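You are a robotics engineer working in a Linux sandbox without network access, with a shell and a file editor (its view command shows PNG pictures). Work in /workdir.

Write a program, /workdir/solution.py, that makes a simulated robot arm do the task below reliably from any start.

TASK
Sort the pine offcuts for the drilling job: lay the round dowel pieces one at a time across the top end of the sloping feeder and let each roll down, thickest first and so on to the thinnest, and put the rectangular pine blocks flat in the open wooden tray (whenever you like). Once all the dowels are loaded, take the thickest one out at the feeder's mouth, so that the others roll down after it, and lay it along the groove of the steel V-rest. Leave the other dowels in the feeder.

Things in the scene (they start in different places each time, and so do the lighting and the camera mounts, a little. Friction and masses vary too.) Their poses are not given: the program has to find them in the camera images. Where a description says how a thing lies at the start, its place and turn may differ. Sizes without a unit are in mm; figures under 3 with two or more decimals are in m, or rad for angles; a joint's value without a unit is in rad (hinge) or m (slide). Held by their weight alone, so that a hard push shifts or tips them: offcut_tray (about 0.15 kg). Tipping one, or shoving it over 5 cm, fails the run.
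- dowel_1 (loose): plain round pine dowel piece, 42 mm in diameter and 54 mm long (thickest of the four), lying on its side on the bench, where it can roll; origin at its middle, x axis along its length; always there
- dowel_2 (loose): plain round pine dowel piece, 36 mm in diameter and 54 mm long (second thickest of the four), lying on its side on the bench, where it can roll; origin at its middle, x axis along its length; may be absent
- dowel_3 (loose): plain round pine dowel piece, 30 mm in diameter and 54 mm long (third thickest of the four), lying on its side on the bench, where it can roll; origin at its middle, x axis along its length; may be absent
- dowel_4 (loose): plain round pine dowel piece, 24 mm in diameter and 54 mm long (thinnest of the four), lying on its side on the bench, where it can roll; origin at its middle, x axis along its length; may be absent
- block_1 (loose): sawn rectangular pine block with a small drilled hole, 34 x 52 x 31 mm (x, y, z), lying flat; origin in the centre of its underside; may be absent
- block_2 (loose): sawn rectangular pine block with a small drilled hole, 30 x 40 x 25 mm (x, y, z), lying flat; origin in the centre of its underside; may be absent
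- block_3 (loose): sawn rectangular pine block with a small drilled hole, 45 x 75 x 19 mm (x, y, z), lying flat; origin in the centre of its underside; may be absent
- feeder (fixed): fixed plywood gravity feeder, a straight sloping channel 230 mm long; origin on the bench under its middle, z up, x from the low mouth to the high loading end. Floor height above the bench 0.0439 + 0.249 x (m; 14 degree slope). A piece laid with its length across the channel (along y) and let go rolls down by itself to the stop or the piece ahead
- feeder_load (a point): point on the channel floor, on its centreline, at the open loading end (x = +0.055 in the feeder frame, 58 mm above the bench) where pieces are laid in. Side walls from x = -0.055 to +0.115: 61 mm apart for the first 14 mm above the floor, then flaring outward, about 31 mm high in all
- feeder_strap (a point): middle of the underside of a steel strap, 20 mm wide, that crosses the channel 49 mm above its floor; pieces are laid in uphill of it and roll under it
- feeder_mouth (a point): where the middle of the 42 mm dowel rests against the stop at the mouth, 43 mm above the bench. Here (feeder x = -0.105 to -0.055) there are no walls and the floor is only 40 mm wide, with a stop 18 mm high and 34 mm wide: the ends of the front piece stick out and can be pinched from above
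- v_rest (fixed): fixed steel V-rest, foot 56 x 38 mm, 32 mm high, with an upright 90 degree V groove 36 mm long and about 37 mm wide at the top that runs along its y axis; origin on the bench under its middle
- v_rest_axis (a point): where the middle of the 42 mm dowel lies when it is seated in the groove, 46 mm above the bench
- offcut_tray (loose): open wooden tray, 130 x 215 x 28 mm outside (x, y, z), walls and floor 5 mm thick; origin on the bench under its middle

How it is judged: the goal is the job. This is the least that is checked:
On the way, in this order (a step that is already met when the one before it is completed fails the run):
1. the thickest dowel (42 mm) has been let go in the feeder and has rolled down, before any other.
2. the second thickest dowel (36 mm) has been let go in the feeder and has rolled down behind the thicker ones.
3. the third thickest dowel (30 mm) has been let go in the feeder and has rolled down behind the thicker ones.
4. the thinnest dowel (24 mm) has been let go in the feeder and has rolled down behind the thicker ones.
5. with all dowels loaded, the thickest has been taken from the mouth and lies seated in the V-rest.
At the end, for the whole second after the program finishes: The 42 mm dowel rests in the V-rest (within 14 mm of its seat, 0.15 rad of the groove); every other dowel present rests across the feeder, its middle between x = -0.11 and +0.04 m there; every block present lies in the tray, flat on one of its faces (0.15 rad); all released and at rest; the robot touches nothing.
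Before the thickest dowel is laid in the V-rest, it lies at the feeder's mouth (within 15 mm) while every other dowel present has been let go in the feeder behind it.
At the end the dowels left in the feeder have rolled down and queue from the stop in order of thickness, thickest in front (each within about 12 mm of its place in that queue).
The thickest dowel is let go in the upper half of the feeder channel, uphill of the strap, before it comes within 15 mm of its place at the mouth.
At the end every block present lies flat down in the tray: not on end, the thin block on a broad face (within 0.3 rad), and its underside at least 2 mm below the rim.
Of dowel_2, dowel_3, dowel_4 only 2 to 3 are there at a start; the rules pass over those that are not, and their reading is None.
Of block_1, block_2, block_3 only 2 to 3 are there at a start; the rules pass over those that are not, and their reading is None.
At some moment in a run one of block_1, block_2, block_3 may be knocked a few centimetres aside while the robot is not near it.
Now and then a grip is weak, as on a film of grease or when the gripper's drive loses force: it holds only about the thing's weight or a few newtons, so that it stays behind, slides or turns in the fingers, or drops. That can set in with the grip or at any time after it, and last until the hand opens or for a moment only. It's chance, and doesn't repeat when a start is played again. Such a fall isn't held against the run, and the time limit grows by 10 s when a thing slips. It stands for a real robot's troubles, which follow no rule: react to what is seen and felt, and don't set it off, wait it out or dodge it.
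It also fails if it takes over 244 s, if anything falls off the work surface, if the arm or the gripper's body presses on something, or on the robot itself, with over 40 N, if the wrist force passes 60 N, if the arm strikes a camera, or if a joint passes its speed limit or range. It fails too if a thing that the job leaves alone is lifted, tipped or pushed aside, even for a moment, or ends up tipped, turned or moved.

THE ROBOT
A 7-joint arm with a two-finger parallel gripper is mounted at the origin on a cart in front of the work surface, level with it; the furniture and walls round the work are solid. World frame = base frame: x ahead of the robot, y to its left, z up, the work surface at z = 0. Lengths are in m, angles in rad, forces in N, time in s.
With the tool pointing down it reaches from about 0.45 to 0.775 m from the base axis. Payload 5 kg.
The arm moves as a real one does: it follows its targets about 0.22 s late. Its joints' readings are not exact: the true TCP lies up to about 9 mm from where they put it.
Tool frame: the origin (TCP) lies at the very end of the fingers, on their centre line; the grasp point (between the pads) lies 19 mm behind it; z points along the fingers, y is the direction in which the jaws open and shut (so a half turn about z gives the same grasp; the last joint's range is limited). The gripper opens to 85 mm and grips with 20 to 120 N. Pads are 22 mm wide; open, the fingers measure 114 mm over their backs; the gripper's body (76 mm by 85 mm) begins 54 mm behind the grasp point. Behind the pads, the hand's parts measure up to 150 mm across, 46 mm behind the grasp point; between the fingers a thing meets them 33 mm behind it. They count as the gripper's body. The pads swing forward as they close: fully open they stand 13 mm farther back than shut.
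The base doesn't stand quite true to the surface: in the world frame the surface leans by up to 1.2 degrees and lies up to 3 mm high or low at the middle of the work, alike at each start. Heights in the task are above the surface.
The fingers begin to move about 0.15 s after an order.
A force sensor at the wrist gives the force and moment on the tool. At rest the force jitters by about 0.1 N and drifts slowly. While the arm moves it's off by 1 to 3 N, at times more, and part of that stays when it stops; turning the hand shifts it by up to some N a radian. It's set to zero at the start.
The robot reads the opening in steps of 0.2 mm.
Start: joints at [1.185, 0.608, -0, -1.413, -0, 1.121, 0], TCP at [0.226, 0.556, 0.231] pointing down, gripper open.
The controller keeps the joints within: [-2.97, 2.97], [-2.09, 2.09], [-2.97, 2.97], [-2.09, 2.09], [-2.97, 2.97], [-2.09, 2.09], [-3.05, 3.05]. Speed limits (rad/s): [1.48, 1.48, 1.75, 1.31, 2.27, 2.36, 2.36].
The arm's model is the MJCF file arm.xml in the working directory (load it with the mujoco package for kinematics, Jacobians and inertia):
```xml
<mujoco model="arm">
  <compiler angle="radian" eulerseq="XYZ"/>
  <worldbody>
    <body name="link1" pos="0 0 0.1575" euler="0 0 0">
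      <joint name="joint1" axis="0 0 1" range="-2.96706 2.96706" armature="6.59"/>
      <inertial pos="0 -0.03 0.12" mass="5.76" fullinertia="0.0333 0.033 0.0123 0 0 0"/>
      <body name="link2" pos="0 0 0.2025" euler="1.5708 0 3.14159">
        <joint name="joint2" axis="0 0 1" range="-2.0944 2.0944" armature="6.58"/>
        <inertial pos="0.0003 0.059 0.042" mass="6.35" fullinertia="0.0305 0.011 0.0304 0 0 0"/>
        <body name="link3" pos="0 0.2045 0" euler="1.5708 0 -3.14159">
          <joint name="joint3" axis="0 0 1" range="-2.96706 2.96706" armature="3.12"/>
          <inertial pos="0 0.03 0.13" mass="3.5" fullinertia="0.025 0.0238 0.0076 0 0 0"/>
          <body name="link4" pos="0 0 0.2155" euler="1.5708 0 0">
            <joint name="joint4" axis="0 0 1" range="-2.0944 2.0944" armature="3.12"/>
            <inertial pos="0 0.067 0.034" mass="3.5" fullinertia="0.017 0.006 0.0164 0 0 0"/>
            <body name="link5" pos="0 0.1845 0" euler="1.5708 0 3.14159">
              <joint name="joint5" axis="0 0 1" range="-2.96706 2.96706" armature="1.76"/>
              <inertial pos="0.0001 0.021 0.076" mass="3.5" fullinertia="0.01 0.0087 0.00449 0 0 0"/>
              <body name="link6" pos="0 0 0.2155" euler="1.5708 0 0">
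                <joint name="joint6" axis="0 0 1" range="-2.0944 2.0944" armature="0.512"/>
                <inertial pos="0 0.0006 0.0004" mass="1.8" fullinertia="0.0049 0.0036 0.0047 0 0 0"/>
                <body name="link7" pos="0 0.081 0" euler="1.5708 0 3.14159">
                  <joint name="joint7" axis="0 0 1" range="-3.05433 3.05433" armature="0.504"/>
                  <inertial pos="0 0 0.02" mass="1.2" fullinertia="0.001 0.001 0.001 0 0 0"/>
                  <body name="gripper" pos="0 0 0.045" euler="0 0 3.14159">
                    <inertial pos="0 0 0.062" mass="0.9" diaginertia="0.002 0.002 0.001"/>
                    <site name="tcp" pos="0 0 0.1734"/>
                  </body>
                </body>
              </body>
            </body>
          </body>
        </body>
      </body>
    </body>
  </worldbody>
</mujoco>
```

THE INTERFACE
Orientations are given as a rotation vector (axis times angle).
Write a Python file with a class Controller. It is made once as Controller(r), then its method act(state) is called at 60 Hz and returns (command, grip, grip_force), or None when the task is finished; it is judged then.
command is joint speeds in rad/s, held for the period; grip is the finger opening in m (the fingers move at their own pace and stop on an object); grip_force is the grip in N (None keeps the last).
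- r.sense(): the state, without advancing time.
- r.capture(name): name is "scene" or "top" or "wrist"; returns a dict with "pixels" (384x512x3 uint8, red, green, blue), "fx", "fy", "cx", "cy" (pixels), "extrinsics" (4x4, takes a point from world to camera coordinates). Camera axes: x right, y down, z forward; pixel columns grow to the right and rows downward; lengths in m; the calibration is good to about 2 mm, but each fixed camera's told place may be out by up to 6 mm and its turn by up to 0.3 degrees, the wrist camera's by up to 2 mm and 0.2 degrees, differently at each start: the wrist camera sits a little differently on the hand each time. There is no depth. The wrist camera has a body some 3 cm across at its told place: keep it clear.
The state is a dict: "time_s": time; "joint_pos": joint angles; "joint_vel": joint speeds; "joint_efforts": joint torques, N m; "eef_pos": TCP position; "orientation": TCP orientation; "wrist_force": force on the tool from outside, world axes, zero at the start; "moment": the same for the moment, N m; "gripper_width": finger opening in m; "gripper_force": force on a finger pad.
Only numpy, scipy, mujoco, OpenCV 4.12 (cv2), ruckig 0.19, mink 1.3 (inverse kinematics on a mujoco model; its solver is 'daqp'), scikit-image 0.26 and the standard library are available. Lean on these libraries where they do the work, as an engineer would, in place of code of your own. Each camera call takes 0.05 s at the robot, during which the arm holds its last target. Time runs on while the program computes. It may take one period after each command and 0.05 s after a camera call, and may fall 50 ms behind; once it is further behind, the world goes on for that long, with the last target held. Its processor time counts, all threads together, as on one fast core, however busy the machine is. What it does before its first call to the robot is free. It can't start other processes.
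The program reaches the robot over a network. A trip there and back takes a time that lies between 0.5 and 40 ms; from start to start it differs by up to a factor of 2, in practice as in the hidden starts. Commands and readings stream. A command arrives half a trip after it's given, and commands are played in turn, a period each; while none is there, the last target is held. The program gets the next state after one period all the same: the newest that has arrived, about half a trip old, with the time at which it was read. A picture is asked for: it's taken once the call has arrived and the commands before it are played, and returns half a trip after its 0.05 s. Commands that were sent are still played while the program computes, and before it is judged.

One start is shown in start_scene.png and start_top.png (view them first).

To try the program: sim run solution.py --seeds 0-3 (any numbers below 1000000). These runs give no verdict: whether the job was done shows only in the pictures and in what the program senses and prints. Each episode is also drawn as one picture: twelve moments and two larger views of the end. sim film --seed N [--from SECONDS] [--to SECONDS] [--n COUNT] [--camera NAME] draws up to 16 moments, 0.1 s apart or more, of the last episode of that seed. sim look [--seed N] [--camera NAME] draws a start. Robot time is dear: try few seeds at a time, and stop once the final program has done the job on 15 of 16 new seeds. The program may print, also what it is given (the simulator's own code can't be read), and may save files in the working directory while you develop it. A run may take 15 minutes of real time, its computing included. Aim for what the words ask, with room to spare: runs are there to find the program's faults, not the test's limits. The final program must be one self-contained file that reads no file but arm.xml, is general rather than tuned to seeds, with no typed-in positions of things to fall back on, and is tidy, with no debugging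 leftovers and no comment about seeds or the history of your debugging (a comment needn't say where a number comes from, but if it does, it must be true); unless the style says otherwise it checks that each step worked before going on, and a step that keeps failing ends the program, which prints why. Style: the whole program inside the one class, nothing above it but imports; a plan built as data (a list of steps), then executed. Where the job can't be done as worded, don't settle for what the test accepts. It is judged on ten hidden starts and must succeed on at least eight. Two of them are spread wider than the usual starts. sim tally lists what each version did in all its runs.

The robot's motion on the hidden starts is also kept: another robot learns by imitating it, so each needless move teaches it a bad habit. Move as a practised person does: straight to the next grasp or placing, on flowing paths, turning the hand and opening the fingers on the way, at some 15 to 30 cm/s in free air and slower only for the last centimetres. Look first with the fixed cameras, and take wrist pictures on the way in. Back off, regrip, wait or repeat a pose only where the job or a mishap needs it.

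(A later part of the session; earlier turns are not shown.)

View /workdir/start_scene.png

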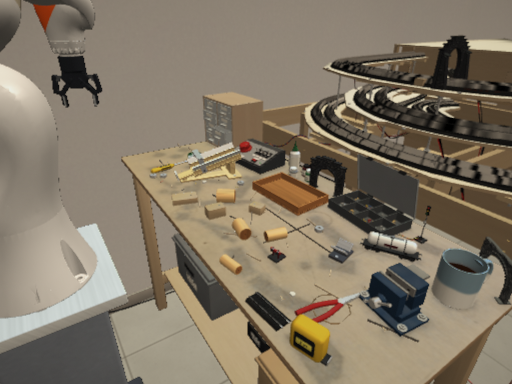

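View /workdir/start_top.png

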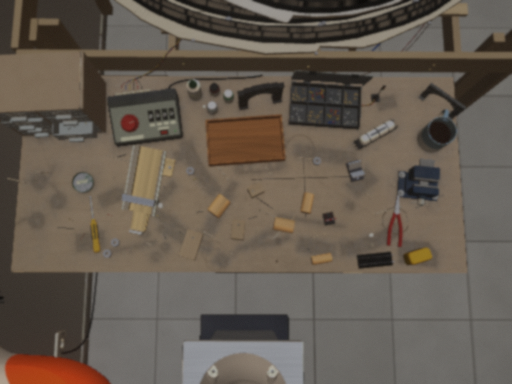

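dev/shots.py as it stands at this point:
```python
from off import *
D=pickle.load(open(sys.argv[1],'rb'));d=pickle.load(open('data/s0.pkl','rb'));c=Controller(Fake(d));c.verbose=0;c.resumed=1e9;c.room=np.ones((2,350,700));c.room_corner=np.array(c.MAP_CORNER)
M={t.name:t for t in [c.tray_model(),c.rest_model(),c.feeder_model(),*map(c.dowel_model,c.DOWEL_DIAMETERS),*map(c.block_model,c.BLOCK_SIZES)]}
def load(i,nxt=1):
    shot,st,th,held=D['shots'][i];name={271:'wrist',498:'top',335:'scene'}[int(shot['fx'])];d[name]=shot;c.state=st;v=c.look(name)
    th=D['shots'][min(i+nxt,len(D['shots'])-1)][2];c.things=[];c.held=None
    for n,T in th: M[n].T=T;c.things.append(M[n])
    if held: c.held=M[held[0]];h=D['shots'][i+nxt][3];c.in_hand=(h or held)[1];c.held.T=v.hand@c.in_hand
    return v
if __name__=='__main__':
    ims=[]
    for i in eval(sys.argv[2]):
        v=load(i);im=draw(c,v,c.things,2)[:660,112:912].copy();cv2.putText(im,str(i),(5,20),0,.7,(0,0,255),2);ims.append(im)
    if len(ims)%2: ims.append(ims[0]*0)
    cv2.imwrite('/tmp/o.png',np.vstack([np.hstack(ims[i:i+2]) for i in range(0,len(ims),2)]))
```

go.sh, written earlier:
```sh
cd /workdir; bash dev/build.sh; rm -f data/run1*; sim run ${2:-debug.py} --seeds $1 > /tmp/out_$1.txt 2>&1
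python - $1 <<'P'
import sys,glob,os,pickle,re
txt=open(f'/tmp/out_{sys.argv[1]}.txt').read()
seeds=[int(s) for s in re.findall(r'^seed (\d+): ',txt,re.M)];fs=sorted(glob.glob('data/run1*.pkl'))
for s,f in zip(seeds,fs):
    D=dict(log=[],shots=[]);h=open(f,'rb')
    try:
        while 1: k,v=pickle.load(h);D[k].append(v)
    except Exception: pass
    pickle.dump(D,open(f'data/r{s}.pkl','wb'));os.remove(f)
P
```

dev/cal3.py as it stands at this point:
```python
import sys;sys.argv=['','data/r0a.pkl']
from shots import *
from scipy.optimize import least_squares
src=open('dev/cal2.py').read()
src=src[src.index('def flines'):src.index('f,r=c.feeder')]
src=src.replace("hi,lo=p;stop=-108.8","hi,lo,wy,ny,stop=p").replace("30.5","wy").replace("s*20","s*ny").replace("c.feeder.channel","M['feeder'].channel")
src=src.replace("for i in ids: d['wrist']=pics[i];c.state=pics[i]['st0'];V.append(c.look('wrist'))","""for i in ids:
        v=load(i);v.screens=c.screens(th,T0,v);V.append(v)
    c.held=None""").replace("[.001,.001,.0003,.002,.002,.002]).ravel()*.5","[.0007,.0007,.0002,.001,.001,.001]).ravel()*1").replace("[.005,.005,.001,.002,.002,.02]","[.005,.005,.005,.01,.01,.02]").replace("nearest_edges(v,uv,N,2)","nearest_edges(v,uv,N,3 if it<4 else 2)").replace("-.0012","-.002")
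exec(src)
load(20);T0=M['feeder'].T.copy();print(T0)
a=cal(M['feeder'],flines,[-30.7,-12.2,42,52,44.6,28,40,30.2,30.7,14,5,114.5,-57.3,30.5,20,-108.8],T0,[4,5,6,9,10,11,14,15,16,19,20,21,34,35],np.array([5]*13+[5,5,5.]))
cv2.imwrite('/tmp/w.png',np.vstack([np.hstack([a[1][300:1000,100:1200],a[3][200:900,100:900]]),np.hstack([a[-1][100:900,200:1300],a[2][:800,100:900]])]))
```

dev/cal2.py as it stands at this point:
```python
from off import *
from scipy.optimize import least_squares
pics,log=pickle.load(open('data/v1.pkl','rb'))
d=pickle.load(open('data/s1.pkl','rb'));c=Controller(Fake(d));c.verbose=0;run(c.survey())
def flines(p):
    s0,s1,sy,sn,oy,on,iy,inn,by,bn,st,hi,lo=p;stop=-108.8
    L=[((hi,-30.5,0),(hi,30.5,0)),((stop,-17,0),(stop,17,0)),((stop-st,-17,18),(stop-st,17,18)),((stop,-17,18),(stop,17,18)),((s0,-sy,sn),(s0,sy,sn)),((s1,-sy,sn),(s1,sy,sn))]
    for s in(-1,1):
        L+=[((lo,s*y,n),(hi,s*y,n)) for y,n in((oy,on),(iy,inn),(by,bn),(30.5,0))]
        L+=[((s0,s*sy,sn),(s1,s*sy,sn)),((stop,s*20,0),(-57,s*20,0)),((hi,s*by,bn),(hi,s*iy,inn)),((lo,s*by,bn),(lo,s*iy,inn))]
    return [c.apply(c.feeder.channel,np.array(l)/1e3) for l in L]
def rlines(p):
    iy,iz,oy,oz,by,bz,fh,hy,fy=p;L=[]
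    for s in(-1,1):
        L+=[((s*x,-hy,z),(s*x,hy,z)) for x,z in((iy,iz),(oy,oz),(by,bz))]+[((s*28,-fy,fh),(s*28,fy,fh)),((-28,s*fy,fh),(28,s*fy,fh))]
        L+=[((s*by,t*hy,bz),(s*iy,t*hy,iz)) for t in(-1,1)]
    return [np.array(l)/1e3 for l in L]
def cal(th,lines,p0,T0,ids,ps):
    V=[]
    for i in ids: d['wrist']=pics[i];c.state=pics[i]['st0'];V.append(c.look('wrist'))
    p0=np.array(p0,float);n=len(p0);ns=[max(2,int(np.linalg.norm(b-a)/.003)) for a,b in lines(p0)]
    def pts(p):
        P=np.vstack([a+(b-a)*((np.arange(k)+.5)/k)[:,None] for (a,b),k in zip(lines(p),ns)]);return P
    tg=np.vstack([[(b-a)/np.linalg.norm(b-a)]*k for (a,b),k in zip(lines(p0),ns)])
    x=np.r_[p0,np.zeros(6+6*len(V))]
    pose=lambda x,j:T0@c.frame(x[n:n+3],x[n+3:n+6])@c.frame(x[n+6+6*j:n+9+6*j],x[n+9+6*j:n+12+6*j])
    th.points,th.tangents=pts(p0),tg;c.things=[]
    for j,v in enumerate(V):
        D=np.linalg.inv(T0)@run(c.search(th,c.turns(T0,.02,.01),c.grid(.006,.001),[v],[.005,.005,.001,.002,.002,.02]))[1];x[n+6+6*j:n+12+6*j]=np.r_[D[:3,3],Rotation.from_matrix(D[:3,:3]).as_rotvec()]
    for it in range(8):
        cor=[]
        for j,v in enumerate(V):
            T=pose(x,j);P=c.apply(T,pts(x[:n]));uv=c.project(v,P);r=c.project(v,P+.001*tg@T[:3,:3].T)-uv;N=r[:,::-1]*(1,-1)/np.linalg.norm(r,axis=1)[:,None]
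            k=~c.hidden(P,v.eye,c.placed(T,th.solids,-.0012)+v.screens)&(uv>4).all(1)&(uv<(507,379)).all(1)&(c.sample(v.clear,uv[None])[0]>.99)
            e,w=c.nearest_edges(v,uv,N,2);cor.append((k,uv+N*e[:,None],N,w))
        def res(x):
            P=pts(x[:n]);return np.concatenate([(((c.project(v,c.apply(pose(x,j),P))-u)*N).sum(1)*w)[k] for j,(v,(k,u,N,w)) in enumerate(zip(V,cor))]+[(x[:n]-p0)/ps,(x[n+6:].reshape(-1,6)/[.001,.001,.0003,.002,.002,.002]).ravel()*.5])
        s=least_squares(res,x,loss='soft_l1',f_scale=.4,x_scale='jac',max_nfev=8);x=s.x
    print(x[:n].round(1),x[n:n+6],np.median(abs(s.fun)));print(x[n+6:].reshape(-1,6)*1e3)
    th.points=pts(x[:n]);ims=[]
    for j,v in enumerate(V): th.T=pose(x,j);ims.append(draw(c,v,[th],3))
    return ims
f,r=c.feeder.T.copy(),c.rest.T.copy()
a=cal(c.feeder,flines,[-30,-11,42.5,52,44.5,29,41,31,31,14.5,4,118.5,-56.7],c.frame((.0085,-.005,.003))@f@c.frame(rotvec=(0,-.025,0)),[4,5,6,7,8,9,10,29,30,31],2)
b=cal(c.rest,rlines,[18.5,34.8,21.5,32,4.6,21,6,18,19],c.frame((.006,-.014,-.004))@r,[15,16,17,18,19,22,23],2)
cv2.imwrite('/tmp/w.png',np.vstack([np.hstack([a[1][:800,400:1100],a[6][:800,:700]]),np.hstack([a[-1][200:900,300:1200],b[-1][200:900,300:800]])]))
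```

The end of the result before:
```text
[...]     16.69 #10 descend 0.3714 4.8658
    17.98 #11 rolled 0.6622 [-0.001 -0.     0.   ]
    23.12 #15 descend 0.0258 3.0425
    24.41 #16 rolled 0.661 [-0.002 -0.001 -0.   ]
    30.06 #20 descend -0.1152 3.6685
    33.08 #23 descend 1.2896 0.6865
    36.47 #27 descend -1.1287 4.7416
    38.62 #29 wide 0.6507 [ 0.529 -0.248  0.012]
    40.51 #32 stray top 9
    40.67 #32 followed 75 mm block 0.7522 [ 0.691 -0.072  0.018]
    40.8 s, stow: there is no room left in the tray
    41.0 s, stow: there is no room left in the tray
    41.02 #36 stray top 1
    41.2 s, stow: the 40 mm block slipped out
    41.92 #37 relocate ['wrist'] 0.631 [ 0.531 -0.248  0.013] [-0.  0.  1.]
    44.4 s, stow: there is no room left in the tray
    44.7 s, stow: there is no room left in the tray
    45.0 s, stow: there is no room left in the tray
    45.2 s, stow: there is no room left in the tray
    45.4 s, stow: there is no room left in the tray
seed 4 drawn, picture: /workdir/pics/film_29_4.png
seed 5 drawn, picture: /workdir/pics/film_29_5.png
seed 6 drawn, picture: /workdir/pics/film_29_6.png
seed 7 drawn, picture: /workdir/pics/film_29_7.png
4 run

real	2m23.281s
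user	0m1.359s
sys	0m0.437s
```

```bash
cd /workdir; python - <<'E'
import pickle
for s in (4,5,6,7): D=pickle.load(open(f'data/r{s}.pkl','rb'));print(s,D['log'][-1][0]['time_s'],len(D['shots']))
E
awk '/^seed 4: /,/^seed 5: /' /tmp/out_4-7.txt | grep -E "^ +(2[7-9]|3[0-2])\."; awk '/^seed 5: /,/^seed 6: /' /tmp/out_4-7.txt | grep -E "^ +(2[4-9]|3[0-8])\.";  awk '/^seed 7: /,0' /tmp/out_4-7.txt | grep -E "^ +(3[7-9]|4[0-4])\."
```

View /workdir/pics/film_29_5.png

```text
4 54.375 41
5 45.6917 50
6 47.8167 36
7 40.5 47
    27.38 #17 size [0.84] 52 mm block [ 0.306  4.347 -0.551]
    27.39 #17 sight 52 mm block 0.7659 [-0.097 -0.059 -0.486] [ 0.426 -0.02   0.012] -1.3759
    27.39 #17 grasp {'axis': 0.0, 'turn': 1.571, 'roll': 0.0, 'pitch': 0.0, 'shift': 0.0, 'width': 0.034, 'opening': 0.056} 0.0401
    27.46 #18 sight 52 mm block 0.7563 [-0.246 -0.253 -0.945] [ 0.426 -0.021  0.011] -1.3701
    28.44 #18 descend 1.3014 0.2889
    28.82 #18 gripped 0.0336 26.3498 [-1.242  0.466  7.475]
    30.20 #19 sight tray 0.6665 [ 0.888  9.601 -4.981] [ 0.695 -0.013 -0.007] 3.1154
    30.22 #19 held 0.7792 0.7792 [-0.259  0.    -0.248] [ 0.  0. -0.]
    30.60 #20 sight tray 0.5965 [ 2.047 -0.766  1.717] [ 0.697 -0.013 -0.005] 3.118
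    30.60 #20 held 0.7771 0.7771 [-0.054 -0.     0.094] [-0.001  0.001  0.001]
    31.42 #20 descend 5.9479 18.1657
    31.88 #20 step stow 40 mm block
    31.88 #20 grasp {'axis': 0.0, 'turn': 1.571, 'roll': 0.0, 'pitch': 0.0, 'shift': 0.0, 'width': 0.03, 'opening': 0.052} 0.0474
    32.25 #21 sight 52 mm block 0.8705 [ 0.592 -0.355 -0.776] [ 0.672 -0.069  0.02 ] -1.5957
    24.20 #16 rolled 0.7185 [-0.001 -0.001 -0.   ]
    24.95 #17 size [0.83] 75 mm block [ 1.717  6.991 -0.925]
    24.97 #17 sight 75 mm block 0.7547 [-0.007 -0.029 -0.113] [0.533 0.025 0.008] -0.4537
    24.97 #17 grasp {'axis': 0.0, 'turn': 1.571, 'roll': 0.0, 'pitch': 0.0, 'shift': 0.0, 'width': 0.045, 'opening': 0.067} 0.0234
    25.03 #18 sight 75 mm block 0.7584 [ 0.109 -0.026  0.163] [0.533 0.025 0.008] -0.4554
    25.93 #18 descend 1.4618 0.1767
    26.32 #18 gripped 0.0447 21.4926 [-1.557 -0.069  8.428]
    27.32 #19 sight tray 0.6751 [2.365 6.077 3.44 ] [ 0.668 -0.026  0.002] 3.0828
    27.33 #19 held 0.7015 0.7015 [ 0.266 -0.     4.479] [-0.019  0.    -0.002]
    27.72 #20 sight tray 0.7448 [-0.649  0.448 -0.205] [ 0.667 -0.025  0.002] 3.0817
    27.72 #20 held 0.8681 0.8681 [-0.409  0.     2.49 ] [ 0.012 -0.    -0.   ]
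    28.92 #20 descend -0.4855 9.1492
    29.38 #20 step stow 52 mm block
    29.38 #20 grasp {'axis': 0.0, 'turn': 1.571, 'roll': 0.0, 'pitch': 0.0, 'shift': 0.0, 'width': 0.034, 'opening': 0.056} 0.0628
    29.76 #21 sight 75 mm block 0.8808 [0.17  0.225 0.364] [0.67  0.023 0.016] -0.0639
    30.84 #22 size [0.81] 52 mm block [-1.716  0.159 -3.499]
    30.84 #22 sight 52 mm block 0.7498 [-0.376 -0.477 -2.291] [0.426 0.046 0.012] -0.7561
    30.84 #22 grasp {'axis': 0.0, 'turn': 1.571, 'roll': 0.0, 'pitch': 0.0, 'shift': 0.0, 'width': 0.034, 'opening': 0.056} 0.0601
    30.91 #23 sight 52 mm block 0.7334 [ 0.019 -0.13  -0.408] [0.426 0.046 0.011] -0.7608
    31.93 #23 descend 1.3063 0.7154
    32.31 #23 gripped 0.0336 22.5369 [-1.814 -0.1   11.486]
    32.31 #25 stray scene 0
    32.31 #25 stray top 0
    34.19 #26 sight tray 0.6865 [ 0.546 -0.089 -0.62 ] [ 0.668 -0.026  0.001] 3.0835
    34.19 #26 held 0.8327 0.8327 [-0.237 -0.    -0.234] [-0.005 -0.002 -0.002]
    34.19 #26 stray wrist 0
    34.27 #27 sight tray 0.7151 [0.101 0.466 0.025] [ 0.668 -0.025  0.001] 3.0841
    34.27 #27 held 0.8376 0.8376 [-0.008  0.     0.072] [ 0.    -0.001 -0.001]
    34.27 #27 stray wrist 0
    35.61 #27 descend -0.9413 3.5976
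    36.08 #27 step stow 40 mm block
    36.08 #27 grasp {'axis': 0.0, 'turn': 1.571, 'roll': 0.0, 'pitch': 0.0, 'shift': 0.0, 'width': 0.03, 'opening': 0.052} 0.0102
    36.44 #28 sight 52 mm block 0.8501 [-0.067  0.403 -0.313] [ 0.654 -0.056  0.021] -0.0612
    37.08 #29 size [0.68] 40 mm block [-1.432 -1.901 -0.424]
    37.09 #29 sight 40 mm block 0.5986 [ 0.016 -0.186 -0.684] [ 0.539 -0.1    0.014] 0.044
    37.09 #29 grasp {'axis': 0.0, 'turn': 1.571, 'roll': 0.0, 'pitch': 0.0, 'shift': 0.0, 'width': 0.03, 'opening': 0.052} 0.0091
    37.16 #30 sight 40 mm block 0.565 [0.012 0.036 0.151] [ 0.539 -0.1    0.014] 0.0453
    38.11 #30 descend 1.3821 0.2517
    38.49 #30 gripped 0.0296 22.9147 [-1.356 -0.281  6.813]
    38.49 #32 stray scene 0
    38.49 #32 stray top 0
    38.8 s, stow: there is no room left in the tray
    38.76 #32 step stow 40 mm block
    38.76 #34 stray scene 0
    38.76 #34 stray top 0
    38.98 #34 step stow 40 mm block
    38.98 #36 stray scene 0
    38.98 #36 stray top 0
    37.30 #28 sight 52 mm block 0.8509 [ 0.937 -0.325  0.906] [ 0.668 -0.006  0.023] -1.6298
    37.95 #29 size [0.26] 40 mm block [-14.347  -8.212   0.045]
    37.95 #29 sight 40 mm block 0.1527 [-11.961 -10.031   0.419] [ 0.57  -0.219  0.015] 0.8242
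    38.62 #29 wide 0.6507 [ 0.529 -0.248  0.012]
    38.62 #29 grasp {'axis': 0.0, 'turn': -1.571, 'roll': 0.0, 'pitch': 0.0, 'shift': 0.0, 'width': 0.03, 'opening': 0.052} 0.0166
    39.39 #30 sight 40 mm block 0.7034 [ 1.199  1.814 -0.678] [ 0.53  -0.247  0.011] 0.8282
    40.12 #30 descend 1.4731 -0.2808
    40.51 #30 gripped 0.0296 22.8553 [-0.537 -0.497  4.525]
    40.51 #32 stray scene 0
    40.51 #32 stray top 9
    40.67 #32 followed 75 mm block 0.7522 [ 0.691 -0.072  0.018]
    40.8 s, stow: there is no room left in the tray
    40.81 #32 step stow 40 mm block
    40.81 #34 stray scene 0
    40.81 #34 stray top 0
    41.0 s, stow: there is no room left in the tray
    41.02 #34 step stow 40 mm block
    41.02 #36 stray scene 0
    41.02 #36 stray top 1
    41.2 s, stow: the 40 mm block slipped out
    41.19 #36 step stow 40 mm block
    41.92 #37 relocate ['wrist'] 0.631 [ 0.531 -0.248  0.013] [-0.  0.  1.]
    41.92 #37 grasp {'axis': 0.0, 'turn': -1.571, 'roll': 0.0, 'pitch': 0.0, 'shift': 0.0, 'width': 0.03, 'opening': 0.052} 0.0183
    42.35 #38 sight 40 mm block 0.6587 [-0.034  0.475 -2.198] [ 0.531 -0.247  0.011] 0.8329
    42.35 #38 grasp {'axis': 0.0, 'turn': -1.571, 'roll': 0.0, 'pitch': 0.0, 'shift': 0.0, 'width': 0.03, 'opening': 0.052} 0.0174
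    43.02 #39 sight 40 mm block 0.6575 [-0.217  0.673 -0.838] [ 0.531 -0.246  0.01 ] 0.8344
    43.75 #39 descend 1.4595 1.0027
    44.13 #39 gripped 0.0296 23.7018 [-0.339 -0.676  4.196]
    44.13 #41 stray scene 0
    44.13 #41 stray top 0
    44.4 s, stow: there is no room left in the tray
    44.41 #41 step stow 40 mm block
    44.41 #43 stray scene 0
    44.41 #43 stray top 0
    44.7 s, stow: there is no room left in the tray
    44.69 #43 step stow 40 mm block
    44.69 #45 stray scene 0
    44.69 #45 stray top 0
    44.98 #45 step stow 40 mm block
    44.98 #47 stray scene 0
    44.98 #47 stray top 0
```

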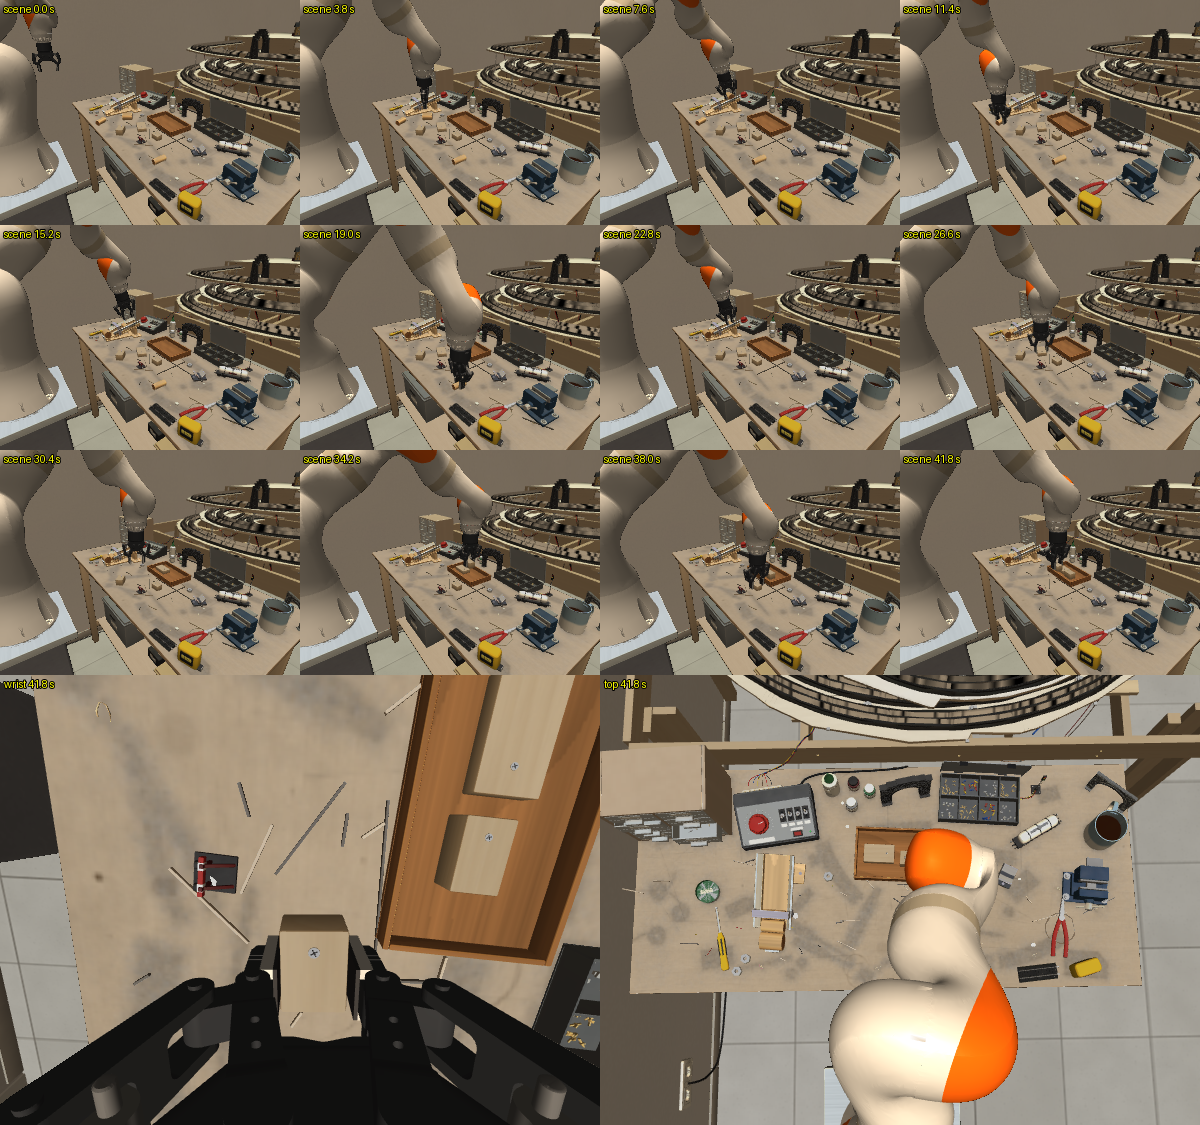

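```bash
cd /workdir; python - <<'E'
s=open('dev/go.sh').read()
s=s.replace("for s,f in zip(seeds,fs):","ends={int(s):float(t) for s,t in re.findall(r'^seed (\\d+): .*?\\(([\\d.]+) s[,)]',txt,re.M)};R=[]\nfor f in fs:").replace("    pickle.dump(D,open(f'data/r{s}.pkl','wb'));os.remove(f)","    R.append(D);os.remove(f)\nfor s,D in zip(sorted(ends,key=ends.get),sorted(R,key=lambda D:D['log'][-1][0]['time_s'])): pickle.dump(D,open(f'data/r{s}.pkl','wb'))")
open('dev/go.sh','w').write(s)
E
cd data; mv r4.pkl t6; mv r5.pkl t7; mv r6.pkl t4; mv r7.pkl t5; for s in 4 5 6 7; do mv t$s r$s.pkl; done; cd ..
cat > dev/cal4.py <<'E'
from shots import *
from scipy.optimize import least_squares
src=open('dev/cal2.py').read()
src=src[src.index('def cal('):src.index('f,r=c.feeder')]
src=src.replace("for i in ids: d['wrist']=pics[i];c.state=pics[i]['st0'];V.append(c.look('wrist'))","""for i in ids:
        v=load(i);v.screens=c.screens(th,T0,v);V.append(v)
    c.held=None""").replace("[.001,.001,.0003,.002,.002,.002]).ravel()*.5","[.001,.001,.0002,.001,.001,.002]).ravel()*1").replace("[.005,.005,.001,.002,.002,.02]","[.005,.005,.002,.004,.004,.02]").replace("nearest_edges(v,uv,N,2)","nearest_edges(v,uv,N,3 if it<4 else 2)").replace("-.0012","-.002")
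exec(src)
def tl(p):
    L=[]
    for x,y,z in p.reshape(-1,3): L+=[((-x,s*y,z),(x,s*y,z)) for s in(-1,1)]+[((s*x,-y,z),(s*x,y,z)) for s in(-1,1)]
    return [np.array(l)/1e3 for l in L]
ids=eval(sys.argv[2]);load(ids[-1]);T0=M['tray'].T.copy();print(T0[:3])
a=cal(M['tray'],tl,[65,107.5,28,60,102.5,28,60,102.5,5,65,107.5,0],T0,ids,3)
cv2.imwrite('/tmp/w.png',np.vstack([a[0][:900],a[-1][:900]]))
E
export OMP_NUM_THREADS=1 OPENBLAS_NUM_THREADS=1; python dev/cal4.py data/r7.pkl 19,20,21,26,27,28;python dev/cal4.py data/r5.pkl 19,20,21,26,27,28; python dev/shots.py data/r4.pkl 19,20,21,27
```

View /tmp/w.png

View /tmp/o.png

```text
[[-0.998 -0.061 -0.01   0.689]
 [ 0.061 -0.998  0.007 -0.048]
 [-0.01   0.006  1.     0.003]]
[ 64.8 107.4  27.8  60.2 102.7  27.8  60.4 103.    7.1  65.  107.5  -0. ] [-0.     0.     0.     0.001  0.01  -0.   ] 0.0918106172599413
[[-1.054 15.168  0.652  0.177  0.044  0.001]
 [-1.068  9.656  0.76   0.249 -0.093  0.069]
 [-0.8    1.104  0.614  0.203 -1.004 -0.494]
 [-0.174  0.463  0.918 -0.135 -0.354  0.34 ]
 [-0.004 -0.045  1.347 -0.238 -0.362  0.113]
 [ 0.103 -0.185  1.408 -0.758 -1.538 -0.033]]
[[-0.998 -0.057  0.005  0.668]
 [ 0.057 -0.998  0.006 -0.025]
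 [ 0.005  0.007  1.     0.001]]
[ 65.4 108.   27.2  60.7 102.8  27.   60.8 102.4   6.7  65.4 108.   27.2] [-0.     0.     0.    -0.     0.026 -0.   ] 0.08973026878003101
[[ 0.273  0.829  1.881 -1.216 -0.056  1.002]
 [ 0.148  0.29   0.002  0.119 -0.012  0.194]
 [ 0.206 -0.568  0.063  0.099 -0.013 -0.424]
 [-0.385 -0.026 -0.427 -0.109 -0.018 -0.2  ]
 [-0.39  -0.262 -0.321  0.049 -0.045 -0.209]
 [-0.142  1.977 -0.363  0.255 -0.131 -0.036]]
```

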